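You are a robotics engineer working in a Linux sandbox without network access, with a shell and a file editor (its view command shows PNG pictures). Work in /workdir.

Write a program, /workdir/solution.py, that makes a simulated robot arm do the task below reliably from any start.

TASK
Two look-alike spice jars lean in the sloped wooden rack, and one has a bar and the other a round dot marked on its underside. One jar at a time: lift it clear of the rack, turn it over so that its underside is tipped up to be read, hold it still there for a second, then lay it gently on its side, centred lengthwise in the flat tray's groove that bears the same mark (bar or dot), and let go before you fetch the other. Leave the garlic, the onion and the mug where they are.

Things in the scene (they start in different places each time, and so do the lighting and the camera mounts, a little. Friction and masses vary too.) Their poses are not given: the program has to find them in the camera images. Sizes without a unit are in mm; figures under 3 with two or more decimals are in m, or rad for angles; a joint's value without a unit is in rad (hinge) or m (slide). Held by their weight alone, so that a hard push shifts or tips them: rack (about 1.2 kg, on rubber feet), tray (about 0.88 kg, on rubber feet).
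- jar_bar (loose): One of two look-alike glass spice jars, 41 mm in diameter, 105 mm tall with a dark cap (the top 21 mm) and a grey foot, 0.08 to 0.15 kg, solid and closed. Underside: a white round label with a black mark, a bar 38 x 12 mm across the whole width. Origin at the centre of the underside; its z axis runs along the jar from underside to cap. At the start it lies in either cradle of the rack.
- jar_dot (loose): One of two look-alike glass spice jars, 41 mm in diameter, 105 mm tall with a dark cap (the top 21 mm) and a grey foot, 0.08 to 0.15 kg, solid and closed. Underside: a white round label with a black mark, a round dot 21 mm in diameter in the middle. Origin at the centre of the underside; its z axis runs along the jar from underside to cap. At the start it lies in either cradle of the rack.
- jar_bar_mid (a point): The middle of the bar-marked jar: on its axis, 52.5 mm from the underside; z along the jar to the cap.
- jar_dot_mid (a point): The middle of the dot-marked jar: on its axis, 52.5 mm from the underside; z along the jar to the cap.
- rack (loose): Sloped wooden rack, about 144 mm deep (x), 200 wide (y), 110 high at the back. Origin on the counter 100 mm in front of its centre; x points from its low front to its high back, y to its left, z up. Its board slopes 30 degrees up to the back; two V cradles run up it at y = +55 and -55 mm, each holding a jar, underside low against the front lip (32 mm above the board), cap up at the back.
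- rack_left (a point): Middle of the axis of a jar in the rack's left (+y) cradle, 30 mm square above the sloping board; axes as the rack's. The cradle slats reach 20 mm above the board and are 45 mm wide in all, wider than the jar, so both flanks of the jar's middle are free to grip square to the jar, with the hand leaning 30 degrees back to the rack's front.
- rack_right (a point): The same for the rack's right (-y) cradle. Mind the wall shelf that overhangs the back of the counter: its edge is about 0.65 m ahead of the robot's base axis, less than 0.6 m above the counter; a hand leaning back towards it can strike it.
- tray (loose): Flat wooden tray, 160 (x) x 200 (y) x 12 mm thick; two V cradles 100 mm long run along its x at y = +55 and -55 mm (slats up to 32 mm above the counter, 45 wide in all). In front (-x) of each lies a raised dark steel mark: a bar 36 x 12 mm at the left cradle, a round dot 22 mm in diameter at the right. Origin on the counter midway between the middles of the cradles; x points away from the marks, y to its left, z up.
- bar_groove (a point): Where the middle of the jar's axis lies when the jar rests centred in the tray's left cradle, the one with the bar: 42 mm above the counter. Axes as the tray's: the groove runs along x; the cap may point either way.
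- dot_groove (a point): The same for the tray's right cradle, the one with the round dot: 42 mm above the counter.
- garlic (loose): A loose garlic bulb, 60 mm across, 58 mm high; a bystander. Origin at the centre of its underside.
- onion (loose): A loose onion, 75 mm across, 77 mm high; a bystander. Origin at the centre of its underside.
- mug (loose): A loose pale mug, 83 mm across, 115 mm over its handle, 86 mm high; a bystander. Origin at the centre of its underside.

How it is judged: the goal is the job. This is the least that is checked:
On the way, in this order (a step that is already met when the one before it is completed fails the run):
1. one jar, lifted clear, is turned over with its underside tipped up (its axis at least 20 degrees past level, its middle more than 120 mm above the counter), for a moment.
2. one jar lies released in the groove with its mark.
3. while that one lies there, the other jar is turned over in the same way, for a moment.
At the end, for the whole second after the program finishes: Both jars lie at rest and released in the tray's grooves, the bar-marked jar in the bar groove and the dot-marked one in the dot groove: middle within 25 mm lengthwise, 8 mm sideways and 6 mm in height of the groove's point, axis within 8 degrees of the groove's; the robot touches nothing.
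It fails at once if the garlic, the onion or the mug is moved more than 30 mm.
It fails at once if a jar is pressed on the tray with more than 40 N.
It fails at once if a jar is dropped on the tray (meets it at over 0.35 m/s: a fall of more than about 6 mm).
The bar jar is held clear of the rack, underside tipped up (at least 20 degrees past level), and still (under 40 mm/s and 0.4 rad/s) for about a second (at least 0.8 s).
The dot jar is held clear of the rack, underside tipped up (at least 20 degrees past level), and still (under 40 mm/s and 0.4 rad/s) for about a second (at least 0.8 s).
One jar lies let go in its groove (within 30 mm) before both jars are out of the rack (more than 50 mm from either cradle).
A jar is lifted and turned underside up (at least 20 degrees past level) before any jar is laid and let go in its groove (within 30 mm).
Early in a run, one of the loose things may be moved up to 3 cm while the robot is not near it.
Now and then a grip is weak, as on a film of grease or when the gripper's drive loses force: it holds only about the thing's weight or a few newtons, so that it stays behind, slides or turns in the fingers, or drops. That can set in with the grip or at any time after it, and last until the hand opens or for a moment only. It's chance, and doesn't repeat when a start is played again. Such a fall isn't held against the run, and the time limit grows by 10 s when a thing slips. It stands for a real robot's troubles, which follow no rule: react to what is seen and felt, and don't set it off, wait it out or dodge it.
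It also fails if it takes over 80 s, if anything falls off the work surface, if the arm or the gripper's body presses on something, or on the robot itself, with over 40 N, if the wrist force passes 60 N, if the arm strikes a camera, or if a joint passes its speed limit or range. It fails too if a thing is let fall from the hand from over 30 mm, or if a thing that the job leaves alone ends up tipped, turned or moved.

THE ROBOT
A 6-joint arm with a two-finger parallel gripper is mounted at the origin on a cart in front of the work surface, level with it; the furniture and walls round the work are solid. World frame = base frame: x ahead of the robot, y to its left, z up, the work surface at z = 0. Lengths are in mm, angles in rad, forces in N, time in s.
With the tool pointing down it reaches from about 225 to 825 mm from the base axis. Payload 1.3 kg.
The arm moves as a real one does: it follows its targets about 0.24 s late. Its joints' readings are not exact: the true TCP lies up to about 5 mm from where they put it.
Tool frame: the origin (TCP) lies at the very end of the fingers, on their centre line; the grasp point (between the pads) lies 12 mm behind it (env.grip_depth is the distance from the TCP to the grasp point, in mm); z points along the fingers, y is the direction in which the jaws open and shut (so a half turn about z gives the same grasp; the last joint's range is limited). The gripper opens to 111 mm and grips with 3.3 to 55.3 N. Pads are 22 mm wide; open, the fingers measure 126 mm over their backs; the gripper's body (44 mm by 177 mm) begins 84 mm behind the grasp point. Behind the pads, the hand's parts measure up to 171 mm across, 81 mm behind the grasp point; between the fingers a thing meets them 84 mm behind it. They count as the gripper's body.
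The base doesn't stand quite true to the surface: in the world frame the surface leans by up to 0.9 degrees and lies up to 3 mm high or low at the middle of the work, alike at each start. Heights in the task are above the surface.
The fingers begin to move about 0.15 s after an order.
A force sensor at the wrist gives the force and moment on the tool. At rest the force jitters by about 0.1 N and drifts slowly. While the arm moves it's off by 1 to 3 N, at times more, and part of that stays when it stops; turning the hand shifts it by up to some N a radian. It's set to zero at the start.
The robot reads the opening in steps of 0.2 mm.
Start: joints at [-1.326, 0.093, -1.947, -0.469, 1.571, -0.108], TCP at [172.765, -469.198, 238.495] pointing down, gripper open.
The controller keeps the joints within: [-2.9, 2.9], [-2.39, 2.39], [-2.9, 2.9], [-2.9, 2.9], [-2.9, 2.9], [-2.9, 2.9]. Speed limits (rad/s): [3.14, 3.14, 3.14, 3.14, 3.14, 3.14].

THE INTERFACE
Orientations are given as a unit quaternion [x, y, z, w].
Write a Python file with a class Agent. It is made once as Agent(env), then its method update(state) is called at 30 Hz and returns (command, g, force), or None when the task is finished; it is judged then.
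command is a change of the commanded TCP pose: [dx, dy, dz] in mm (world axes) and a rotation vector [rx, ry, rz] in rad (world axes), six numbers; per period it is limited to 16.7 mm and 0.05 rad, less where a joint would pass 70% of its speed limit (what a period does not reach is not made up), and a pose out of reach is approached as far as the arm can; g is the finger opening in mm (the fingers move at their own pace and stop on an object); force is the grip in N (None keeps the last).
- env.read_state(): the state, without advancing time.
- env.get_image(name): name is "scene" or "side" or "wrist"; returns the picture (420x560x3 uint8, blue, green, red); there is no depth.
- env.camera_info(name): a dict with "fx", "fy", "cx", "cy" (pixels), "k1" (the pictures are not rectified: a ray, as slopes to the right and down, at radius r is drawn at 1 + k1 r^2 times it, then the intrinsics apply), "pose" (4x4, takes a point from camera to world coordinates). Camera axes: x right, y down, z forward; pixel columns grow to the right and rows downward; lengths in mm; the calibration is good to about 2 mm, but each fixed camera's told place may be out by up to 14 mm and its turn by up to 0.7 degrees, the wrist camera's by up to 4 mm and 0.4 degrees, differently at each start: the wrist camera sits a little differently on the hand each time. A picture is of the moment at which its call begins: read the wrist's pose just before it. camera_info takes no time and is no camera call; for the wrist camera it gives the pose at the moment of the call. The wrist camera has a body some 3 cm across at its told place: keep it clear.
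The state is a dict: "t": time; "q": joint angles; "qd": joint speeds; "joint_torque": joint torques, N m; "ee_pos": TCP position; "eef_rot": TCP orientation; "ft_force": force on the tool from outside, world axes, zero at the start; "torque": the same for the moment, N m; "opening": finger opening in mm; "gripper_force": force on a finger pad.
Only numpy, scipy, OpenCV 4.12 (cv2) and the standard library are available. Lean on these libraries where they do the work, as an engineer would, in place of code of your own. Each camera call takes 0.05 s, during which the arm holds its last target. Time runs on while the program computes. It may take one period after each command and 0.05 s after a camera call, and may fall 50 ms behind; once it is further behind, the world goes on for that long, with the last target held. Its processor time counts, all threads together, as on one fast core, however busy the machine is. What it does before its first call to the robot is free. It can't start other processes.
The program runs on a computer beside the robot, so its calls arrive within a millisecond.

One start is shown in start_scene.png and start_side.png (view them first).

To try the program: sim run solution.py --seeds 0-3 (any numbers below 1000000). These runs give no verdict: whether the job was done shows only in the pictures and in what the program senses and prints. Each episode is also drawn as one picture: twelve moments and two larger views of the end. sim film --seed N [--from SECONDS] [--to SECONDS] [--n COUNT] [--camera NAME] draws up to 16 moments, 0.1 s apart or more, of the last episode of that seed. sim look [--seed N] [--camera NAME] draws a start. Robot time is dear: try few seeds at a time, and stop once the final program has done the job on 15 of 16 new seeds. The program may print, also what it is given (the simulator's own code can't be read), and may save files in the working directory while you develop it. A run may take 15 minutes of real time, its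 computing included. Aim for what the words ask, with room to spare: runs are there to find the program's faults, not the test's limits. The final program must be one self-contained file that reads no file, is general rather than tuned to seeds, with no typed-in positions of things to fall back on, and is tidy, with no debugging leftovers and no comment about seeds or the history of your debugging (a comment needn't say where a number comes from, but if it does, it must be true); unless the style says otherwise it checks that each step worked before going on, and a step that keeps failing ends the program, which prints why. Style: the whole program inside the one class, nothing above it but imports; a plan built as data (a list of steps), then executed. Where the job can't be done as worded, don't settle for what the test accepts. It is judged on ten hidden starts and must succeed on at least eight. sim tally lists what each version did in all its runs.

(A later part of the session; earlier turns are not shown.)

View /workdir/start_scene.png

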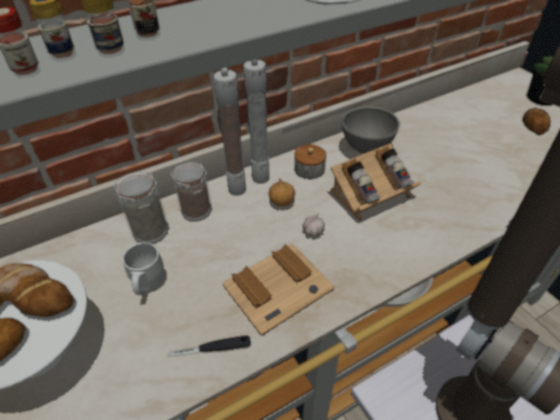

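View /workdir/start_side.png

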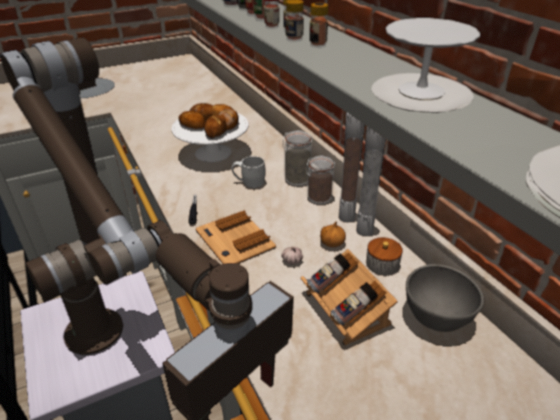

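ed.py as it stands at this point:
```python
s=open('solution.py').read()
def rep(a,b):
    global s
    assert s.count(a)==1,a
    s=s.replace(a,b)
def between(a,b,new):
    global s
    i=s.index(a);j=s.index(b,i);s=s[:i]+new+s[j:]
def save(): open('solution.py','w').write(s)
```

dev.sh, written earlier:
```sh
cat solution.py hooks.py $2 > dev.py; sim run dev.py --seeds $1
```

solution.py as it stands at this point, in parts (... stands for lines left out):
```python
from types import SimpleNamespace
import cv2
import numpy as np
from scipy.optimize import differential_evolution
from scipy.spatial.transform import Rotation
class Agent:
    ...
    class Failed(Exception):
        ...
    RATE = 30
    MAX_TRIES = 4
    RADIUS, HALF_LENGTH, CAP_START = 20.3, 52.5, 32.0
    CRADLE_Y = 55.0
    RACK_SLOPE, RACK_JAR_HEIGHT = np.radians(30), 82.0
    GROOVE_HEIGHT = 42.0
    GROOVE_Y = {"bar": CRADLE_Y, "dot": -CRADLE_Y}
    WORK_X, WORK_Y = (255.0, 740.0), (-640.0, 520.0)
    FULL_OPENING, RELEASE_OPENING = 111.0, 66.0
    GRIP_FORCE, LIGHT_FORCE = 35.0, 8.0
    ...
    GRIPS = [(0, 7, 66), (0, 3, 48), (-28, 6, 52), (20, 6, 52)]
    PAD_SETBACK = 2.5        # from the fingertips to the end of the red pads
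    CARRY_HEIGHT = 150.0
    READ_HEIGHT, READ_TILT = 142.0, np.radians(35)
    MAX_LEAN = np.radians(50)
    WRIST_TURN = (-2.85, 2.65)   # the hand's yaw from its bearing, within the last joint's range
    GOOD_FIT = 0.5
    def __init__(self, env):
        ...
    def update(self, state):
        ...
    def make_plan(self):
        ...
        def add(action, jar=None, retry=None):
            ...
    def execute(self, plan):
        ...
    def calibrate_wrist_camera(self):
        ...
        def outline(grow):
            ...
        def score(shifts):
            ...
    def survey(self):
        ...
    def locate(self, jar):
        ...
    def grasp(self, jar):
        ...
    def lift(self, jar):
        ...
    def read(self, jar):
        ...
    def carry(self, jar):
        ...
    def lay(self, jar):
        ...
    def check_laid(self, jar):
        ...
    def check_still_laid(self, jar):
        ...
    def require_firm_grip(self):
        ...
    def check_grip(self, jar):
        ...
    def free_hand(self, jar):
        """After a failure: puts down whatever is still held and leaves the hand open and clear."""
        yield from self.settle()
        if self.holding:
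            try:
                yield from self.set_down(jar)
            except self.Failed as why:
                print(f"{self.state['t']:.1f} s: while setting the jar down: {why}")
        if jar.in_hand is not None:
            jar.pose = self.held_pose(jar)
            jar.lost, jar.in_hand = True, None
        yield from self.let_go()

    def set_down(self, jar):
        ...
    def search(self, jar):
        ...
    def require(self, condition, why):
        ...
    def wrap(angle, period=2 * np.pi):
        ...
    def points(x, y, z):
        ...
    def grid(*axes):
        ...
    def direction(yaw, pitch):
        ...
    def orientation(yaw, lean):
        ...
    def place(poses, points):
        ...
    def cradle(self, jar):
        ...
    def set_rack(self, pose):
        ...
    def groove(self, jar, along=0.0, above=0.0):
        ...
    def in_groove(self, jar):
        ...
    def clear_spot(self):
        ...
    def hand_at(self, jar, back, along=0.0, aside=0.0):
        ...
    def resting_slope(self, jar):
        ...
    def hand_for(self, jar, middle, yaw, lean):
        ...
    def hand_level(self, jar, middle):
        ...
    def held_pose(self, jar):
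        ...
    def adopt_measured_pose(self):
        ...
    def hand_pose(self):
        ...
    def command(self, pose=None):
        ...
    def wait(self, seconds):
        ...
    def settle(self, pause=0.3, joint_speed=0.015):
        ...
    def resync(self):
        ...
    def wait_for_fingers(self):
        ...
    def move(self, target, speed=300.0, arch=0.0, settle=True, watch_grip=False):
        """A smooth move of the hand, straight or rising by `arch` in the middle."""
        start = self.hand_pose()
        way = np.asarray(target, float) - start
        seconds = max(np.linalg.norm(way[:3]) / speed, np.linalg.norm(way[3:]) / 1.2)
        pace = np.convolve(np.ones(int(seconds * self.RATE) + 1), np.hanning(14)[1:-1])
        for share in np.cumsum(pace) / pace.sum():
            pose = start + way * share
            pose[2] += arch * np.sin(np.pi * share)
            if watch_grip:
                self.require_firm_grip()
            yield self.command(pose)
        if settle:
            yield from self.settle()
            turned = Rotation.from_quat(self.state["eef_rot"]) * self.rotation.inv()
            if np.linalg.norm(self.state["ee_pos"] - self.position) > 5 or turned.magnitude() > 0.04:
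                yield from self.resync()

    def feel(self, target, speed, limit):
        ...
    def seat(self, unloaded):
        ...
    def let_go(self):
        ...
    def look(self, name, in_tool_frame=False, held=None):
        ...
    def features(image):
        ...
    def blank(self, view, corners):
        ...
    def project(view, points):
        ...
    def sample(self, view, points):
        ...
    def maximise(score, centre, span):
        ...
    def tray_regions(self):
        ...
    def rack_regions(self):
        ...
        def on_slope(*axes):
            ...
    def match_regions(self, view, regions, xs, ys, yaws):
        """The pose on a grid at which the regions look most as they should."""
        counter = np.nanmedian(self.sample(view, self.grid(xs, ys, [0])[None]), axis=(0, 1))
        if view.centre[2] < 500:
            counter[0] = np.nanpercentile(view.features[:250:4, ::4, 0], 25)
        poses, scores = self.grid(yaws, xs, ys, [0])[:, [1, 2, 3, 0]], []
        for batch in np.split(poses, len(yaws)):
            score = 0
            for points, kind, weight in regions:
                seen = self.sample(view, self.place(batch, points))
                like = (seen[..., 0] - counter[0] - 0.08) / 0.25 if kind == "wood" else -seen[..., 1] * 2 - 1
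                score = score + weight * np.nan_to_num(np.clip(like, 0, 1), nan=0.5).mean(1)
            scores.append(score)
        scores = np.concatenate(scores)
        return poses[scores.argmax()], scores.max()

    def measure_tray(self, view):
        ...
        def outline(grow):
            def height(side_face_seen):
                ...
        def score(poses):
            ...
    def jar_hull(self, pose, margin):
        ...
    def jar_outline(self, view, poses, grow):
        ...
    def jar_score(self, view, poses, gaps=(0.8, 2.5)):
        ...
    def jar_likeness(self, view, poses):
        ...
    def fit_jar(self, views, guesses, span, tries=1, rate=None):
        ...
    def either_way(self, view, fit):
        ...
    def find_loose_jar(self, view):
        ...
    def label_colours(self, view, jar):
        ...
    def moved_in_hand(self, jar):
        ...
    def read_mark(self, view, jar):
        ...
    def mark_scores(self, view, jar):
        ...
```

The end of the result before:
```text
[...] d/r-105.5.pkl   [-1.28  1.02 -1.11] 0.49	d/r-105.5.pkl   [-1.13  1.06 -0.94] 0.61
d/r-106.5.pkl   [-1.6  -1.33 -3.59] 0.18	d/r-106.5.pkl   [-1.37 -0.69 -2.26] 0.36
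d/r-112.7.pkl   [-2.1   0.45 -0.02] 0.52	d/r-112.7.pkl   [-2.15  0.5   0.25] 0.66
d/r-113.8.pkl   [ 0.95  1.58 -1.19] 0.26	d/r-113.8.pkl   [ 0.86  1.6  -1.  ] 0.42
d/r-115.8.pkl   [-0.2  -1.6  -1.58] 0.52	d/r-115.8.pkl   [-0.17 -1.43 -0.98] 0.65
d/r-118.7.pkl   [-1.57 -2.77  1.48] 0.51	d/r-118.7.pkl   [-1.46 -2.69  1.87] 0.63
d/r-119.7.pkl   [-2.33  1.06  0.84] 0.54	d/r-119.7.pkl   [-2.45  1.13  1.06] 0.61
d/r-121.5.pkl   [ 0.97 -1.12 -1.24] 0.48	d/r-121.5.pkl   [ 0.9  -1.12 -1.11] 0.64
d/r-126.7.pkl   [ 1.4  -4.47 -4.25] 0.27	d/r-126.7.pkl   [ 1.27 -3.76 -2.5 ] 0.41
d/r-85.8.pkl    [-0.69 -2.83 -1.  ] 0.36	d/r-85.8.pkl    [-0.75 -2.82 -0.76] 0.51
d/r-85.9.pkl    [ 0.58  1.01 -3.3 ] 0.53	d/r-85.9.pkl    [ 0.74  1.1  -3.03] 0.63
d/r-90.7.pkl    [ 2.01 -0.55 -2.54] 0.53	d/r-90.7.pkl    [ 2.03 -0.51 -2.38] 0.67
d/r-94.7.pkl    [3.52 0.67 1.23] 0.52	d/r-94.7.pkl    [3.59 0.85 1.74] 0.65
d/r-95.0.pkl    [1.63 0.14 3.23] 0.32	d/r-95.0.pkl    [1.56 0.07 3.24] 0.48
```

```bash
cd /workdir; python3 - <<'E'
from ed import *
rep('''        yield from self.settle()
        if self.holding:
            try:
                yield from self.set_down(jar)
            except self.Failed as why:
                print(f"{self.state['t']:.1f} s: while setting the jar down: {why}")
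''','''        try:
            yield from self.settle()
            if self.holding:
                yield from self.set_down(jar)
        except self.Failed as why:
            print(f"{self.state['t']:.1f} s: while setting the jar down: {why}")
''')
between('''        counter = np.nanmedian''','''        poses, scores = self.grid''','''        floor_plan = self.grid(np.arange(*self.WORK_X, 10), np.arange(*self.WORK_Y, 10), [0])
        counter = np.nanpercentile(self.sample(view, floor_plan[None])[..., 0], 30)
''')
rep('''                like = (seen[..., 0] - counter[0] - 0.08) / 0.25 if kind == "wood" else -seen[..., 1] * 2 - 1
''','''                if kind == "wood":
                    like = (seen[..., 0] - counter - 0.1) / 0.25
                else:
                    like = -2 * seen[..., 1] - 1
''')
save()
E
cat solution.py; awk 'length>110' solution.py
```

```bash
cd /workdir; sh dev.sh 16-19 > o.txt; grep -v "drawn\|jar[12] " o.txt
```

```text
from types import SimpleNamespace

import cv2
import numpy as np
from scipy.optimize import differential_evolution
from scipy.spatial.transform import Rotation


class Agent:
    """Takes each jar from the rack, reads its underside and lays it in its groove.

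    Lengths are in mm, angles in rad.
    A hand pose is (x, y, z, yaw, lean): yaw is the heading of the tool's x axis (the wrist
    camera's side), lean is how far that axis is raised; with lean 0 the fingers point down.
    A jar pose is (x, y, z, yaw, pitch): its middle and the direction from underside to cap.
    A rack or tray pose is (x, y, z, yaw).
    """

    class Failed(Exception):
        """A step did not do what it should."""

    RATE = 30
    MAX_TRIES = 4

    RADIUS, HALF_LENGTH, CAP_START = 20.3, 52.5, 32.0
    CRADLE_Y = 55.0
    RACK_SLOPE, RACK_JAR_HEIGHT = np.radians(30), 82.0
    GROOVE_HEIGHT = 42.0
    GROOVE_Y = {"bar": CRADLE_Y, "dot": -CRADLE_Y}
    WORK_X, WORK_Y = (255.0, 740.0), (-640.0, 520.0)

    FULL_OPENING, RELEASE_OPENING = 111.0, 66.0
    GRIP_FORCE, LIGHT_FORCE = 35.0, 8.0
    # Grips in the order they are tried: place along the jar, fingertips' depth past its axis
    # (at 10 they would meet a cradle's slats), opening on the way in.
    GRIPS = [(0, 7, 66), (0, 3, 48), (-28, 6, 52), (20, 6, 52)]
    PAD_SETBACK = 2.5        # from the fingertips to the end of the red pads
    CARRY_HEIGHT = 150.0
    READ_HEIGHT, READ_TILT = 142.0, np.radians(35)
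    MAX_LEAN = np.radians(50)
    WRIST_TURN = (-2.85, 2.65)   # the hand's yaw from its bearing, within the last joint's range
    GOOD_FIT = 0.5

    def __init__(self, env):
        self.env = env
        self.state = None
        self.position = self.rotation = None     # the commanded pose
        self.opening, self.force = self.FULL_OPENING, self.GRIP_FORCE
        self.holding = False
        self.camera_shift = np.zeros(3)          # correction of the wrist camera, tool frame
        self.rack = self.tray = None
        self.jars = [SimpleNamespace(cradle_y=None, pose=None, in_hand=None, label=None,
                                     mark=None, lost=False, laid=False) for _ in range(2)]
        self.commands = self.execute(self.make_plan())

    def update(self, state):
        self.state = state
        return next(self.commands, None)

    # ------------------------------------------------------------------ the plan

    def make_plan(self):
        """A list of steps; `retry` is the index at which to go on when a step fails."""
        plan = []

        def add(action, jar=None, retry=None):
            plan.append(SimpleNamespace(action=action, jar=jar,
                                        retry=len(plan) if retry is None else retry))

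        add(self.calibrate_wrist_camera)
        add(self.survey)
        starts = []
        for jar in self.jars:
            starts.append(len(plan))
            for action in (self.locate, self.grasp, self.lift, self.read, self.carry,
                           self.lay, self.check_laid):
                add(action, jar, starts[-1])
        add(self.check_still_laid, self.jars[0], starts[0])
        return plan

    def execute(self, plan):
        self.adopt_measured_pose()
        failures = [0] * len(plan)
        index = 0
        while index < len(plan):
            step = plan[index]
            if step.jar and step.jar.laid and step.action != self.check_still_laid:
                index += 1
                continue
            try:
                yield from step.action(step.jar) if step.jar else step.action()
                index += 1
            except self.Failed as why:
                print(f"{self.state['t']:.1f} s: {step.action.__name__} failed: {why}")
                failures[index] += 1
                if step.jar:
                    yield from self.free_hand(step.jar)
                if failures[index] >= self.MAX_TRIES:
                    print(f"Giving up: {step.action.__name__} keeps failing ({why}).")
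                    return
                index = step.retry
        print("Both jars lie in their grooves.")

    # ------------------------------------------------------------------ the steps

    def calibrate_wrist_camera(self):
        """Corrects the camera's place on the hand from where it sees the red finger pads."""
        yield from self.wait(0.1)
        self.camera_shift = np.zeros(3)
        view = self.look("wrist", in_tool_frame=True)
        half_gap, u = self.state["opening"] / 2, np.linspace(0.15, 0.85, 6)
        half_width, length, thickness = 10.3, 53.0, 2.5

        def outline(grow):
            """Both pads' far edges and tips, which are silhouettes, then their other two edges."""
            across = half_width * (2 * u - 1)
            one = np.vstack([self.points(-half_width - grow, half_gap, -length * u),
                             self.points(across, half_gap, grow),
                             self.points(half_width, half_gap + thickness + grow / 2, -length * u),
                             self.points(across, half_gap, -length - grow)])
            return np.hstack([one, one * [1, -1, 1]]).reshape(-1, 3) - [0, 0, self.PAD_SETBACK]

        def score(shifts):
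            steps = np.nan_to_num([self.sample(view, shifts[:, None] + outline(-d))
                                   - self.sample(view, shifts[:, None] + outline(d)) for d in (0.6, 2.0)])
            redder, darker = np.tanh(steps[..., 2] / 0.2), np.tanh(-steps[:, :, :24, 1] / 0.8)
            return 0.65 * redder.mean((0, 2)) + 0.35 * darker.mean((0, 2))

        shift, quality = self.maximise(score, [0, 0, 0], [7, 7, 7])
        self.require(quality > 0.2, "the finger pads are not seen")
        self.camera_shift = -shift

    def survey(self):
        """Finds the rack and the tray roughly in the scene camera's picture."""
        view = self.look("scene")
        xs, ys = np.arange(*self.WORK_X, 10), np.arange(*self.WORK_Y, 10)
        yaws = np.arange(-0.75, 0.76, 0.15)
        self.tray, quality = self.match_regions(view, self.tray_regions(), xs, ys, yaws)
        self.require(quality > 0.55, "the tray is not seen")
        rack, quality = self.match_regions(view, self.rack_regions(), xs, ys, yaws)
        self.require(quality > 0.45, "the rack is not seen")
        nearer_tray = self.CRADLE_Y * np.sign(self.tray[1] - rack[1])
        self.jars[0].cradle_y, self.jars[1].cradle_y = nearer_tray, -nearer_tray
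        self.set_rack(rack)
        yield from self.move([380, -300, 230, 0, 0.1], settle=False)

    def locate(self, jar):
        """Measures the jar's pose from two wrist pictures taken side by side."""
        self.opening = self.FULL_OPENING
        searched = jar.lost
        if searched:
            yield from self.search(jar)
        yield from self.move(self.hand_at(jar, back=110, aside=60))
        first = self.look("wrist")
        near = np.arange(-56, 57, 3.5)
        guesses = jar.pose + self.grid(near, near, [0], np.arange(-0.24, 0.25, 0.08), [0])
        fit = self.fit_jar([first], guesses, [6, 6, 14, 0.12, 0.2])
        pose, quality = self.either_way(first, fit) if searched else fit
        jar.lost = True
        self.require(quality > self.GOOD_FIT, "the jar is not where it was expected")
        jar.pose = pose
        yield from self.move(self.hand_at(jar, back=75))
        pose, quality = self.fit_jar([first, self.look("wrist")], pose[None], [8, 8, 14, 0.1, 0.2])
        self.require(quality > self.GOOD_FIT, "the two pictures of the jar disagree")
        if jar.cradle_y and not searched:
            self.set_rack(np.r_[pose[:3] - self.place(np.r_[0, 0, 0, pose[3]], self.cradle(jar))[0], pose[3]])
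        jar.pose, jar.lost, jar.cradle_y = pose, False, None
        jar.laid = self.in_groove(jar)

    def grasp(self, jar):
        """Grips the jar's middle, or if something is in the fingers' way, another part of it."""
        yield from self.resync()
        self.force = self.GRIP_FORCE
        for along, depth, opening in self.GRIPS:
            self.opening = opening
            yield from self.move(self.hand_at(jar, back=35, along=along))
            if (yield from self.feel(self.hand_at(jar, back=-depth, along=along), speed=45, limit=5)):
                continue
            self.opening = 0.0
            yield from self.wait_for_fingers()
            gap = self.state["opening"]
            self.require(gap > 2 * self.RADIUS - 3, "the fingers closed on nothing")
            if gap < 2 * self.RADIUS + 2.5:
                break
            self.opening = opening
            yield from self.wait_for_fingers()
        else:
            raise self.Failed("something is in the fingers' way")
        self.holding = True
        jar.in_hand = np.array([-along, 0, -depth, 0, self.hand_pose()[4] - self.resting_slope(jar)])
        jar.label = self.label_colours(self.look("wrist", in_tool_frame=True), jar)

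    def lift(self, jar):
        """Straight up, so that a jar that slips falls back where it lay."""
        hand = self.hand_pose()
        hand[2] = max(hand[2] + 40, self.CARRY_HEIGHT - 12)
        yield from self.move(hand, speed=150, watch_grip=True)
        self.check_grip(jar)

    def read(self, jar):
        """Tips the underside up towards a fixed camera, holds it still and reads the mark.

        A jar dropped in this attitude tumbles towards its underside, so that faces along the
        open counter, not towards the front edge."""
        if jar.mark:
            return
        spot = np.r_[self.clear_spot(), self.rack[2] + self.READ_HEIGHT]
        for camera, yaw in (("side", 1.5), ("side", 1.0), ("scene", -0.8)):
            lean = jar.in_hand[4] - self.READ_TILT
            self.require(abs(lean) < self.MAX_LEAN, "the jar has turned in the fingers")
            yield from self.move(self.hand_for(jar, spot, yaw, jar.in_hand[4]), arch=15, settle=False)
            yield from self.move(self.hand_for(jar, spot, yaw, lean))
            self.check_grip(jar)
            mark = self.read_mark(self.look(camera), jar)
            yield from self.wait(0.9)
            yield from self.resync()
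            steady = not self.check_grip(jar)
            if mark and steady and self.held_pose(jar)[4] < -np.radians(26):
                self.require(all(other.mark != mark for other in self.jars),
                             f"both jars seem to bear a {mark}")
                jar.mark = mark
                print(f"{self.state['t']:.1f} s: this jar bears a {mark}.")
                return
        raise self.Failed("the mark cannot be read")

    def carry(self, jar):
        """Brings the jar over its groove and measures the tray from there.

        The jar travels level and crosswise, so that if dropped it rolls along the counter."""
        over = self.groove(jar, above=65)
        target, hand = self.hand_level(jar, over), self.hand_pose()
        if abs(target[4] - hand[4]) > 0.3:
            hand[3:] += (target[3:] - hand[3:]) * [0.2, 1]
            yield from self.move(hand, settle=False)
        if abs(target[3] - hand[3]) > 0.3:
            hand[:2] += (target[:2] - hand[:2]) * 0.1
            yield from self.move(np.r_[hand[:3], target[3:]], settle=False)
        yield from self.move(target, arch=15)
        self.moved_in_hand(jar)
        self.measure_tray(self.look("wrist", held=jar))

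    def lay(self, jar):
        """Lowers the jar until the groove is felt to carry it, then lets go."""
        yield from self.move(self.hand_level(jar, self.groove(jar, above=35)), settle=False)
        yield from self.move(self.hand_level(jar, self.groove(jar, above=10)), speed=80)
        if self.moved_in_hand(jar):
            yield from self.move(self.hand_level(jar, self.groove(jar, above=10)), speed=80)
        unloaded = self.state["ft_force"].copy()
        touched = yield from self.feel(self.hand_level(jar, self.groove(jar, above=-14)),
                                       speed=12, limit=2.5)
        self.require(touched, "the groove is not felt")
        yield from self.seat(unloaded)
        jar.pose = self.held_pose(jar)
        yield from self.let_go()

    def check_laid(self, jar):
        yield from self.move(np.r_[self.groove(jar, along=-15, above=100), self.tray[3], 0])
        near = np.arange(-30, 31, 3.0)
        guesses = jar.pose + self.grid(near, near, [0], [0], [0])
        pose, quality = self.fit_jar([self.look("wrist")], guesses, [4, 4, 5, 0.1, 0.05])
        jar.lost = quality < self.GOOD_FIT
        self.require(not jar.lost, "the jar is not seen in its groove")
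        jar.pose = pose
        jar.laid = self.in_groove(jar)
        self.require(jar.laid, "the jar does not lie true in its groove")

    def check_still_laid(self, jar):
        jar.laid = False
        yield from self.check_laid(jar)

    # ------------------------------------------------------------------ recovery

    def require_firm_grip(self):
        self.require(self.state["gripper_force"] > self.force / 2, "the grip has gone weak")

    def check_grip(self, jar):
        """Fails if the grip is weak or the jar is sliding out; says if the jar has moved at all."""
        self.require_firm_grip()
        before = jar.in_hand
        moved = self.moved_in_hand(jar)
        self.require(np.all(np.abs(jar.in_hand - before)[::2] < [4, 6, 0.12]),
                     "the jar is sliding in the fingers")
        return moved

    def free_hand(self, jar):
        """After a failure: puts down whatever is still held and leaves the hand open and clear."""
        try:
            yield from self.settle()
            if self.holding:
                yield from self.set_down(jar)
        except self.Failed as why:
            print(f"{self.state['t']:.1f} s: while setting the jar down: {why}")
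        if jar.in_hand is not None:
            jar.pose = self.held_pose(jar)
            jar.lost, jar.in_hand = True, None
        yield from self.let_go()

    def set_down(self, jar):
        """Puts a badly held jar back if it is still over its place, or else on the open counter."""
        hand = self.hand_pose()
        lean = self.wrap(jar.in_hand[4] + self.resting_slope(jar))
        if np.linalg.norm(hand[:2] - jar.pose[:2]) < 40 and abs(lean - hand[4]) < 0.4:
            target = self.hand_for(jar, jar.pose[:3], hand[3], lean)
            if hand[2] > target[2] + 15:
                yield from self.move(target + [0, 0, 15, 0, 0], speed=120)
            target[2] -= 2
        else:
            lean = np.clip(self.wrap(jar.in_hand[4], np.pi), -0.7, 0.7)
            if np.linalg.norm(hand[:2] - self.clear_spot()) > 60:
                yield from self.move(np.r_[hand[:2], max(hand[2], self.CARRY_HEIGHT), hand[3:]], settle=False)
                yield from self.move(np.r_[self.clear_spot(), self.CARRY_HEIGHT, 0, lean], settle=False)
            target = np.r_[self.clear_spot(), 90, self.hand_pose()[3], lean]
            yield from self.move(target)
            target[2] = 0
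        self.force = self.LIGHT_FORCE
< truncated lines 316-551 >
...ge):
        """Per pixel: log red/blue, log brightness, log red/green, and how busy the colours are.
        The colour ratios are the same in light and shade."""
        blue, green, red = cv2.split(cv2.GaussianBlur(image.astype(np.float32), (0, 0), 0.6) + 8)
        bright = cv2.max(cv2.max(blue, green), red)
        white = np.float32(np.percentile(bright[::4, ::4], 85))
        logs = np.log(cv2.merge([red / blue, bright / white, red / green]))
        ratios = cv2.GaussianBlur(logs[..., ::2], (0, 0), 1.2)
        busy = cv2.GaussianBlur(np.abs(ratios - cv2.GaussianBlur(ratios, (0, 0), 4)).sum(2), (0, 0), 4)
        return np.dstack([logs, busy])

    def blank(self, view, corners):
        if np.all((corners - view.centre) @ view.axes[:, 2] > 10):
            hull = cv2.convexHull(self.project(view, corners).astype(np.int32))
            cv2.fillConvexPoly(view.features, hull, (np.nan,) * 4)

    @staticmethod
    def project(view, points):
        local = (points - view.centre).astype(np.float32) @ view.axes.astype(np.float32)
        u, v = local[..., 0] / local[..., 2], local[..., 1] / local[..., 2]
        scale = 1 + np.float32(view.k1) * np.minimum(u * u + v * v, 2)
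        return np.stack([u * scale * view.fx + view.cx, v * scale * view.fy + view.cy], -1)

    def sample(self, view, points):
        """The features at an (n, m, 3) array of points; NaN where they cannot be seen."""
        return cv2.remap(view.features, self.project(view, points).astype(np.float32), None,
                         cv2.INTER_LINEAR, borderValue=(np.nan,) * 4)

    @staticmethod
    def maximise(score, centre, span):
        """The best parameters within centre +- span, for a score that rates many at once."""
        centre, span = np.asarray(centre, float), np.asarray(span, float)
        found = differential_evolution(
            lambda x: -score(x.T), np.c_[centre - span, centre + span], x0=centre, popsize=14,
            maxiter=40, mutation=(0.4, 0.8), recombination=0.9, tol=0, polish=False,
            vectorized=True, updating="deferred", rng=0)
        return found.x, -found.fun

    # ------------------------------------------------------------------ rack and tray

    def tray_regions(self):
        """Groups of tray points, each with the look it should have and its weight."""
        xs, ys = np.linspace(-95, 45, 5), np.linspace(-88, 88, 5)
        board = np.vstack([self.grid(xs, [-90, 0, 90], [12]), self.grid([-35, 0, 35], [-55, 55], [25])])
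        around = np.vstack([self.grid(xs, [-114, 114], [8]), self.grid([-120, 75], ys, [8])])
        marks = self.grid([-83], [-55, 55], [14])
        return [(board, "wood", 1.0), (around, "wood", -0.85), (marks, "wood", -0.15)]

    def rack_regions(self):
        """The same for the rack, whose origin is taken on the counter midway between the jars."""
        def on_slope(*axes):
            slope = Rotation.from_euler("y", -self.RACK_SLOPE)
            return slope.apply(self.grid(*axes)) + [0, 0, self.RACK_JAR_HEIGHT]

        along = np.linspace(-40, 70, 5)
        return [(on_slope(along, [-10, 10, 90], [-30]), "wood", 0.6),
                (on_slope([-42, -28, 8, 22], [-61, -49, 49, 61], [10]), "wood", -0.6),
                (on_slope([39, 47], [-62, -48, 48, 62], [8]), "dark", 0.4),
                (on_slope([-90], [-70, 0, 70], [-20]), "wood", -0.2)]

    def match_regions(self, view, regions, xs, ys, yaws):
        """The pose on a grid at which the regions look most as they should."""
        floor_plan = self.grid(np.arange(*self.WORK_X, 10), np.arange(*self.WORK_Y, 10), [0])
        counter = np.nanpercentile(self.sample(view, floor_plan[None])[..., 0], 30)
        poses, scores = self.grid(yaws, xs, ys, [0])[:, [1, 2, 3, 0]], []
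        for batch in np.split(poses, len(yaws)):
            score = 0
            for points, kind, weight in regions:
                seen = self.sample(view, self.place(batch, points))
                if kind == "wood":
                    like = (seen[..., 0] - counter - 0.1) / 0.25
                else:
                    like = -2 * seen[..., 1] - 1
                score = score + weight * np.nan_to_num(np.clip(like, 0, 1), nan=0.5).mean(1)
            scores.append(score)
        scores = np.concatenate(scores)
        return poses[scores.argmax()], scores.max()

    def measure_tray(self, view):
        """Fits the outline of the board and of its two marks to a wrist picture."""
        near = np.arange(-60, 61, 4)
        rough, _ = self.match_regions(view, self.tray_regions(), self.tray[0] + near,
                                      self.tray[1] + near, self.tray[3] + np.arange(-0.25, 0.26, 0.05))
        eye = Rotation.from_euler("z", -rough[3]).apply(view.centre - rough[:3])
        u, ring = np.linspace(-0.9, 0.9, 14), np.linspace(0, 2 * np.pi, 10, endpoint=False)

        def outline(grow):
            def height(side_face_seen):
                return 2 if side_face_seen else 12
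            return np.vstack([
                self.points(80 * u - 25, 99.3 + grow, height(eye[1] > 100)),
                self.points(80 * u - 25, -99.3 - grow, height(eye[1] < -100)),
                self.points(54.5 + grow, 100 * u, height(eye[0] > 55)),
                self.points(-104.5 - grow, 100 * u, height(eye[0] < -105)),
                self.points(-83 + (11 - grow) * np.cos(ring), -55 + (11 - grow) * np.sin(ring), 14),
                self.grid([-89 + grow, -77 - grow], [43, 55, 67], [14]),
                self.grid([-85, -81], [37 + grow, 73 - grow], [14])])

        pairs = [(outline(-d), outline(d)) for d in (1.0, 3.0)]

        def score(poses):
            steps = [self.sample(view, self.place(poses, wood)) - self.sample(view, self.place(poses, other))
                     for wood, other in pairs]
            return np.nan_to_num(np.tanh(np.hstack(steps)[..., 0] / 0.35), nan=0.3).mean(1)

        pose, quality = self.maximise(score, rough, [12, 12, 12, 0.1])
        self.require(quality > 0.4, "the tray is not seen")
        self.tray = pose

    # ------------------------------------------------------------------ jars

    def jar_hull(self, pose, margin):
        ring = (self.RADIUS + margin) * np.exp(2j * np.pi * np.arange(16) / 16)
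        ends = (self.HALF_LENGTH + margin) * np.array([[-1], [1]])
        return pose[:3] + self.orientation(*pose[3:]).apply(self.points(ends, ring.real, ring.imag))

    def jar_outline(self, view, poses, grow):
        """Points just off the edges a camera sees of each jar pose: 22 of the cap, then the body."""
        middle, axis = poses[:, :3], self.direction(poses[:, 3], poses[:, 4])
        to_eye = view.centre - middle
        along = np.sum(to_eye * axis, 1, keepdims=True)
        front = to_eye - along * axis
        distance = np.linalg.norm(front, axis=1, keepdims=True)
        front /= distance
        limb = np.arccos(np.minimum(self.RADIUS / distance, 1))
        arc, r, h = np.linspace(-1.1, 1.1, 7), self.RADIUS, self.HALF_LENGTH
        parts = [(np.repeat(np.linspace(35, 49, 4), 2), limb * np.tile([1, -1], 4), r + grow),
                 (self.CAP_START - grow, arc, r),
                 (h + grow, arc + np.pi * (along > h), r + grow / 2),
                 (np.repeat(np.linspace(-47, 20, 9), 2), limb * np.tile([1, -1], 9), r + grow),
                 (-h - grow, arc + np.pi * (along < -h), r + grow / 2)]
        height, angle, radius = (np.hstack(column).astype(np.float32) for column in
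                                 zip(*(np.broadcast_arrays(*part, along)[:3] for part in parts)))
        local = np.stack([height, radius * np.cos(angle), radius * np.sin(angle)], -1)
        return middle[:, None] + local @ np.stack([axis, front, np.cross(axis, front)], 1)

    def jar_score(self, view, poses, gaps=(0.8, 2.5)):
        """How well jar poses fit: a dark cap on lighter ground, a change of colour round the body."""
        total = 0
        for gap in gaps:
            inside = self.sample(view, self.jar_outline(view, poses, -gap))
            step = self.sample(view, self.jar_outline(view, poses, gap)) - inside
            dark = np.clip((-inside[:, :22, 1] - 0.45) / 0.35, 0, 1)
            cap = np.tanh(step[:, :22, 1] / 0.4) * dark
            body = np.tanh(np.hypot(step[:, 22:, 0] / 0.25, step[:, 22:, 1] / 0.6))
            total = total + 0.55 * np.nan_to_num(cap, nan=0.25).mean(1) \
                + 0.45 * np.nan_to_num(body, nan=0.25).mean(1)
        return total / len(gaps)

    def jar_likeness(self, view, poses):
        """A forgiving score for rough poses: a cap darker than all round it, a patterned body."""
        inside = self.sample(view, self.jar_outline(view, poses, -5))
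        step = self.sample(view, self.jar_outline(view, poses, 5)) - inside
        cap = np.nan_to_num(np.tanh(step[:, :22, 1] / 0.4), nan=0.3)
        sides = np.stack([cap[:, i].mean(1) for i in np.s_[0:8:2, 1:8:2, 8:15, 15:22]])
        edge = np.nan_to_num(np.tanh(np.hypot(step[:, 22:, 0] / 0.25, step[:, 22:, 1] / 0.6)), nan=0.3)
        pattern = np.nan_to_num(np.tanh(inside[:, 22:, 3] / 0.04), nan=0.3)
        return (2 * sides.mean(0) + sides.min(0)) / 3 * (edge * pattern).mean(1)

    def fit_jar(self, views, guesses, span, tries=1, rate=None):
        """Refines the most promising guesses; returns the best jar pose and its score."""
        rate = rate or (lambda view, poses: self.jar_score(view, poses, gaps=(3.0,)))
        rating = np.concatenate([rate(views[0], batch)
                                 for batch in np.array_split(guesses, len(guesses) // 2000 + 1)])
        fits = []
        for _ in range(tries):
            guess = guesses[rating.argmax()]
            rating[np.all(np.abs(guesses - guess) < span, axis=1)] = -1
            fits.append(self.maximise(
                lambda poses: np.mean([self.jar_score(view, poses) for view in views], 0), guess, span))
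        return max(fits, key=lambda fit: fit[1])

    def either_way(self, view, fit):
        """The better of a fit and the same jar turned end for end."""
        x, y, z, yaw, pitch = fit[0]
        turned = self.fit_jar([view], np.array([[x, y, z, yaw + np.pi, -pitch]]), [16, 16, 18, 0.2, 0.2])
        return max(fit, turned, key=lambda each: each[1])

    def find_loose_jar(self, view):
        """The pose of a jar lying or leaning anywhere in a wrist picture, or None."""
        for other in self.jars:
            if not other.lost:
                self.blank(view, self.jar_hull(other.pose, -1))
        guesses = []
        for cap_height, pitch in ((15, 0), (36, 0), (35, 0.3), (20, -0.3), (95, self.RACK_SLOPE)):
            caps = self.grid(np.arange(*self.WORK_X, 7), np.arange(*self.WORK_Y, 7), [cap_height])
            inside = self.sample(view, caps[:, None] + self.grid([-4, 4], [-4, 4], [0]))[..., 1].max(1)
            around = self.sample(view, caps[:, None] + self.grid([-28, 28], [-28, 28], [0]))[..., 1]
            behind = caps[:, 0] + (caps[:, 0] - view.centre[0]) * cap_height / (view.centre[2] - cap_height)
            caps = caps[(inside < -0.68) & (np.sum(around > inside[:, None] + 0.25, 1) >= 2)
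                        & (behind > self.WORK_X[0] - 10)]
            for yaw in np.arange(0, 2 * np.pi, 0.2):
                guesses.append(np.c_[caps - 42 * self.direction(yaw, pitch),
                                     np.tile([yaw, pitch], (len(caps), 1))])
        guesses = np.vstack(guesses)
        guesses = guesses[guesses[:, 0] > self.WORK_X[0] + 20]
        if not len(guesses):
            return None
        fit = self.fit_jar([view], guesses, [10, 10, 14, 0.3, 0.3], 5, self.jar_likeness)
        pose, quality = self.either_way(view, fit)
        convincing = quality > self.GOOD_FIT + 0.05 and self.jar_likeness(view, pose[None])[0] > 0.25
        return pose if convincing else None

    def label_colours(self, view, jar):
        """Colour ratios on the side of the held jar that faces the wrist camera."""
        patch = self.grid(np.linspace(-30, 22, 40), np.linspace(-12, 12, 16), [-18])
        points = jar.in_hand[:3] + Rotation.from_euler("y", -self.wrap(jar.in_hand[4], np.pi)).apply(patch)
        colours = self.sample(view, points[None])[0, :, :3:2]
        return np.nan_to_num(colours - np.nanmean(colours, 0)).ravel()

    def moved_in_hand(self, jar):
        """Says if the jar has slid or turned since the last look; if so, measures its new pose."""
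        view = self.look("wrist", in_tool_frame=True)
        if np.corrcoef(jar.label, self.label_colours(view, jar))[0, 1] > 0.82:
            return False
        guesses = self.grid(np.arange(-40, 41, 4), [0], np.arange(-28, 9, 4), [0],
                            jar.in_hand[4] + np.arange(-1.2, 1.21, 0.1))
        span = [5, 1.5, 5, 0.02, 0.12]
        pose, quality = max(self.fit_jar([view], jar.in_hand[None] * [1, 0, 1, 0, 1], span),
                            self.fit_jar([view], guesses, span, tries=2), key=lambda fit: fit[1])
        self.require(quality > self.GOOD_FIT, "the jar is not seen in the fingers as it should be")
        jar.in_hand = pose
        jar.label = self.label_colours(view, jar)
        print(f"{self.state['t']:.1f} s: the jar has shifted in the fingers.")
        return True

    def read_mark(self, view, jar):
        """The mark, or None if in doubt. Any dark stripe resembles a bar, so the dot decides."""
        scores = self.mark_scores(view, jar)
        if scores["dot"] > 0.88 and scores["dot"] > scores["bar"] - 0.03:
            return "dot"
        if scores["dot"] < 0.8 and scores["bar"] > 0.88:
            return "bar"
        return None

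    def mark_scores(self, view, jar):
        """How well the underside, seen square on at 1 mm a pixel, matches a bar and a dot."""
        pose = self.held_pose(jar)
        axis = self.direction(*pose[3:])
        across = self.direction(pose[3] + np.pi / 2, 0.0)
        a, b = np.mgrid[-46:47, -46:47]
        plane = pose[:3] - self.HALF_LENGTH * axis + a[..., None] * across + b[..., None] * np.cross(axis, across)
        grey = cv2.cvtColor(view.image, cv2.COLOR_BGR2GRAY).astype(np.float32)
        seen = cv2.remap(grey, self.project(view, plane).astype(np.float32), None, cv2.INTER_CUBIC)
        a, b = np.mgrid[-20:21, -20:21]
        label = np.hypot(a, b) <= 18
        shapes = [("dot", np.hypot(a, b) <= 10.5)] + [
            ("bar", np.abs(a * np.cos(turn) + b * np.sin(turn)) <= 6)
            for turn in np.linspace(0, np.pi, 12, endpoint=False)]
        scores = {"bar": 0.0, "dot": 0.0}
        for mark, black in shapes:
            template = cv2.GaussianBlur(np.float32(~black), (0, 0), 2.5)
            match = cv2.matchTemplate(seen, template, cv2.TM_CCOEFF_NORMED, mask=np.float32(label))
            scores[mark] = max(scores[mark], float(np.nan_to_num(match, posinf=0).max()))
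        return scores
        plane = pose[:3] - self.HALF_LENGTH * axis + a[..., None] * across + b[..., None] * np.cross(axis, across)
```

```text
seed 16: ran (51.04 s, 1.16 s of it while the program computed)
  peaks (forces smoothed over 0.04 s; joint_speed as a share of its limit): {'wrist_N': 5.92, 'joint_speed': 0.49}
  printed:
      fit [-1.41 -0.69 -2.18] 0.36
     0.1 regions [465.   200.     0.     0.15] 0.98
     0.1 regions [ 535. -200.    0.    0.] 0.89
      marks {'bar': 0.98, 'dot': 0.63}
    14.1 s: this jar bears a bar.
     19.2 regions [453.   168.     0.     0.25] 0.57
      fit [460.97 163.85  -5.19   0.15] 0.51
     22.6 seat [ 0.27 -0.03 -0.21] F [1.13 0.63 6.68] peak 7.6 off [ 1.29 -0.13  0.65] gap 40.602
      marks {'bar': 0.68, 'dot': 0.99}
    37.5 s: this jar bears a dot.
     42.3 regions [464.97 167.85   0.     0.15] 0.56
      fit [460.37 163.78  -5.53   0.14] 0.52
     45.6 seat [ 0.28  0.06 -0.18] F [-0.42  0.1   7.41] peak 7.9 off [ 1.07 -0.18  0.57] gap 40.602
    Both jars lie in their grooves.
    dump -106.5 shift [1.41 0.69 2.18] clear 34 q [-1.32  0.01 -2.49 -1.87  1.08 -2.32] [ 0.4   0.71 -1.75 -0.46  1.91  0.26]
seed 17: ran (50.33 s, 0.95 s of it while the program computed)
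  peaks (forces smoothed over 0.04 s; joint_speed as a share of its limit): {'wrist_N': 7.77, 'joint_speed': 0.52}
  printed:
      fit [ 2.98 -0.83 -2.77] 0.65
     0.1 regions [ 455. -180.    0.    0.] 0.94
     0.1 regions [565. 170.   0.   0.] 0.93
      marks {'bar': 0.72, 'dot': 0.99}
    14.8 s: this jar bears a dot.
     18.4 regions [ 455.   -208.      0.      0.05] 0.67
      fit [ 449.1  -213.21   -7.71    0.04] 0.60
     21.8 seat [-0.32  0.03 -0.76] F [0.76 0.47 1.48] peak 7.8 off [ 0.17 -0.06  0.07] gap 40.602
      marks {'bar': 0.98, 'dot': 0.65}
    37.9 s: this jar bears a bar.
     41.8 regions [ 457.1  -209.21    0.      0.04] 0.47
      fit [ 449.37 -212.91   -8.78    0.05] 0.43
     45.0 seat [ 0.21  0.02 -0.15] F [-2.16  1.5   8.85] peak 10.0 off [ 0.6  -0.37  2.13] gap 40.602
    Both jars lie in their grooves.
    dump -93.4 shift [-2.98  0.83  2.77] clear 53 q [-1.32 -0.05 -2.42 -1.92  1.05 -2.3 ] [ 0.51  0.72 -1.75 -0.46  1.79  0.51]
seed 18: ran (51.02 s, 0.87 s of it while the program computed)
  peaks (forces smoothed over 0.04 s; joint_speed as a share of its limit): {'wrist_N': 5.3, 'joint_speed': 0.5}
  printed:
      fit [-1.66  0.34 -2.99] 0.63
     0.1 regions [455. 200.   0.   0.] 0.97
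     0.1 regions [ 555.   -190.      0.     -0.15] 0.91
      marks {'bar': 0.8, 'dot': 0.98}
    14.1 s: this jar bears a dot.
     19.0 regions [471.   228.     0.     0.05] 0.73
      fit [465.19 225.39  -4.99   0.02] 0.57
     22.4 seat [ 0.34  0.01 -0.14] F [0.86 0.15 5.92] peak 6.7 off [ 1.03 -0.37  0.  ] gap 40.602
      marks {'bar': 0.97, 'dot': 0.62}
    37.2 s: this jar bears a bar.
     42.4 regions [473.19 229.39   0.     0.02] 0.48
      fit [465.69 225.83  -5.53   0.03] 0.40
     45.7 seat [ 0.33 -0.01 -0.15] F [0.56 0.22 6.6 ] peak 7.5 off [ 1.42 -0.8   0.67] gap 40.602
    Both jars lie in their grooves.
    dump -98.1 shift [ 1.66 -0.34  2.99] clear 33 q [-1.32  0.01 -2.39 -1.86  1.06 -2.28] [ 0.46  0.72 -1.76 -0.46  1.87  0.43]
seed 19: stopped at 80.00 s: out of time (80.0 s, 2.7 s of it while the program computed)
  peaks (forces smoothed over 0.04 s; joint_speed as a share of its limit): {'wrist_N': 7.09, 'joint_speed': 0.5}
  printed:
      fit [-0.4  -2.21  0.06] 0.47
     0.1 regions [445. 220.   0.   0.] 1.00
     0.1 regions [ 515.   -170.      0.     -0.15] 0.98
      marks {'bar': 0.58, 'dot': 0.98}
    14.2 s: this jar bears a dot.
     19.2 regions [485. 220.   0.   0.] 0.78
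      fit [480.67 220.81  -4.71   0.01] 0.58
     22.7 seat [ 0.24  0.01 -0.16] F [ 0.91 -0.05  7.16] peak 7.3 off [ 1.59 -0.47 -0.21] gap 40.602
      marks {'bar': 0.97, 'dot': 0.63}
    37.5 s: this jar bears a bar.
     42.7 regions [488.67 224.81   0.     0.01] 0.49
      fit [480.67 221.08  -5.89   0.01] 0.40
    42.7 s: carry failed: the tray is not seen
     64.2 regions [488.67 224.81   0.     0.01] 0.48
      fit [480.69 221.14  -5.41   0.01] 0.40
    64.2 s: carry failed: the tray is not seen
    dump -102.7 shift [ 0.4   2.21 -0.06] clear 30 q [-1.32  0.   -2.51 -1.96  1.07 -2.31] [ 0.42  0.7  -1.86 -0.46  1.88  0.41]
4 run
```

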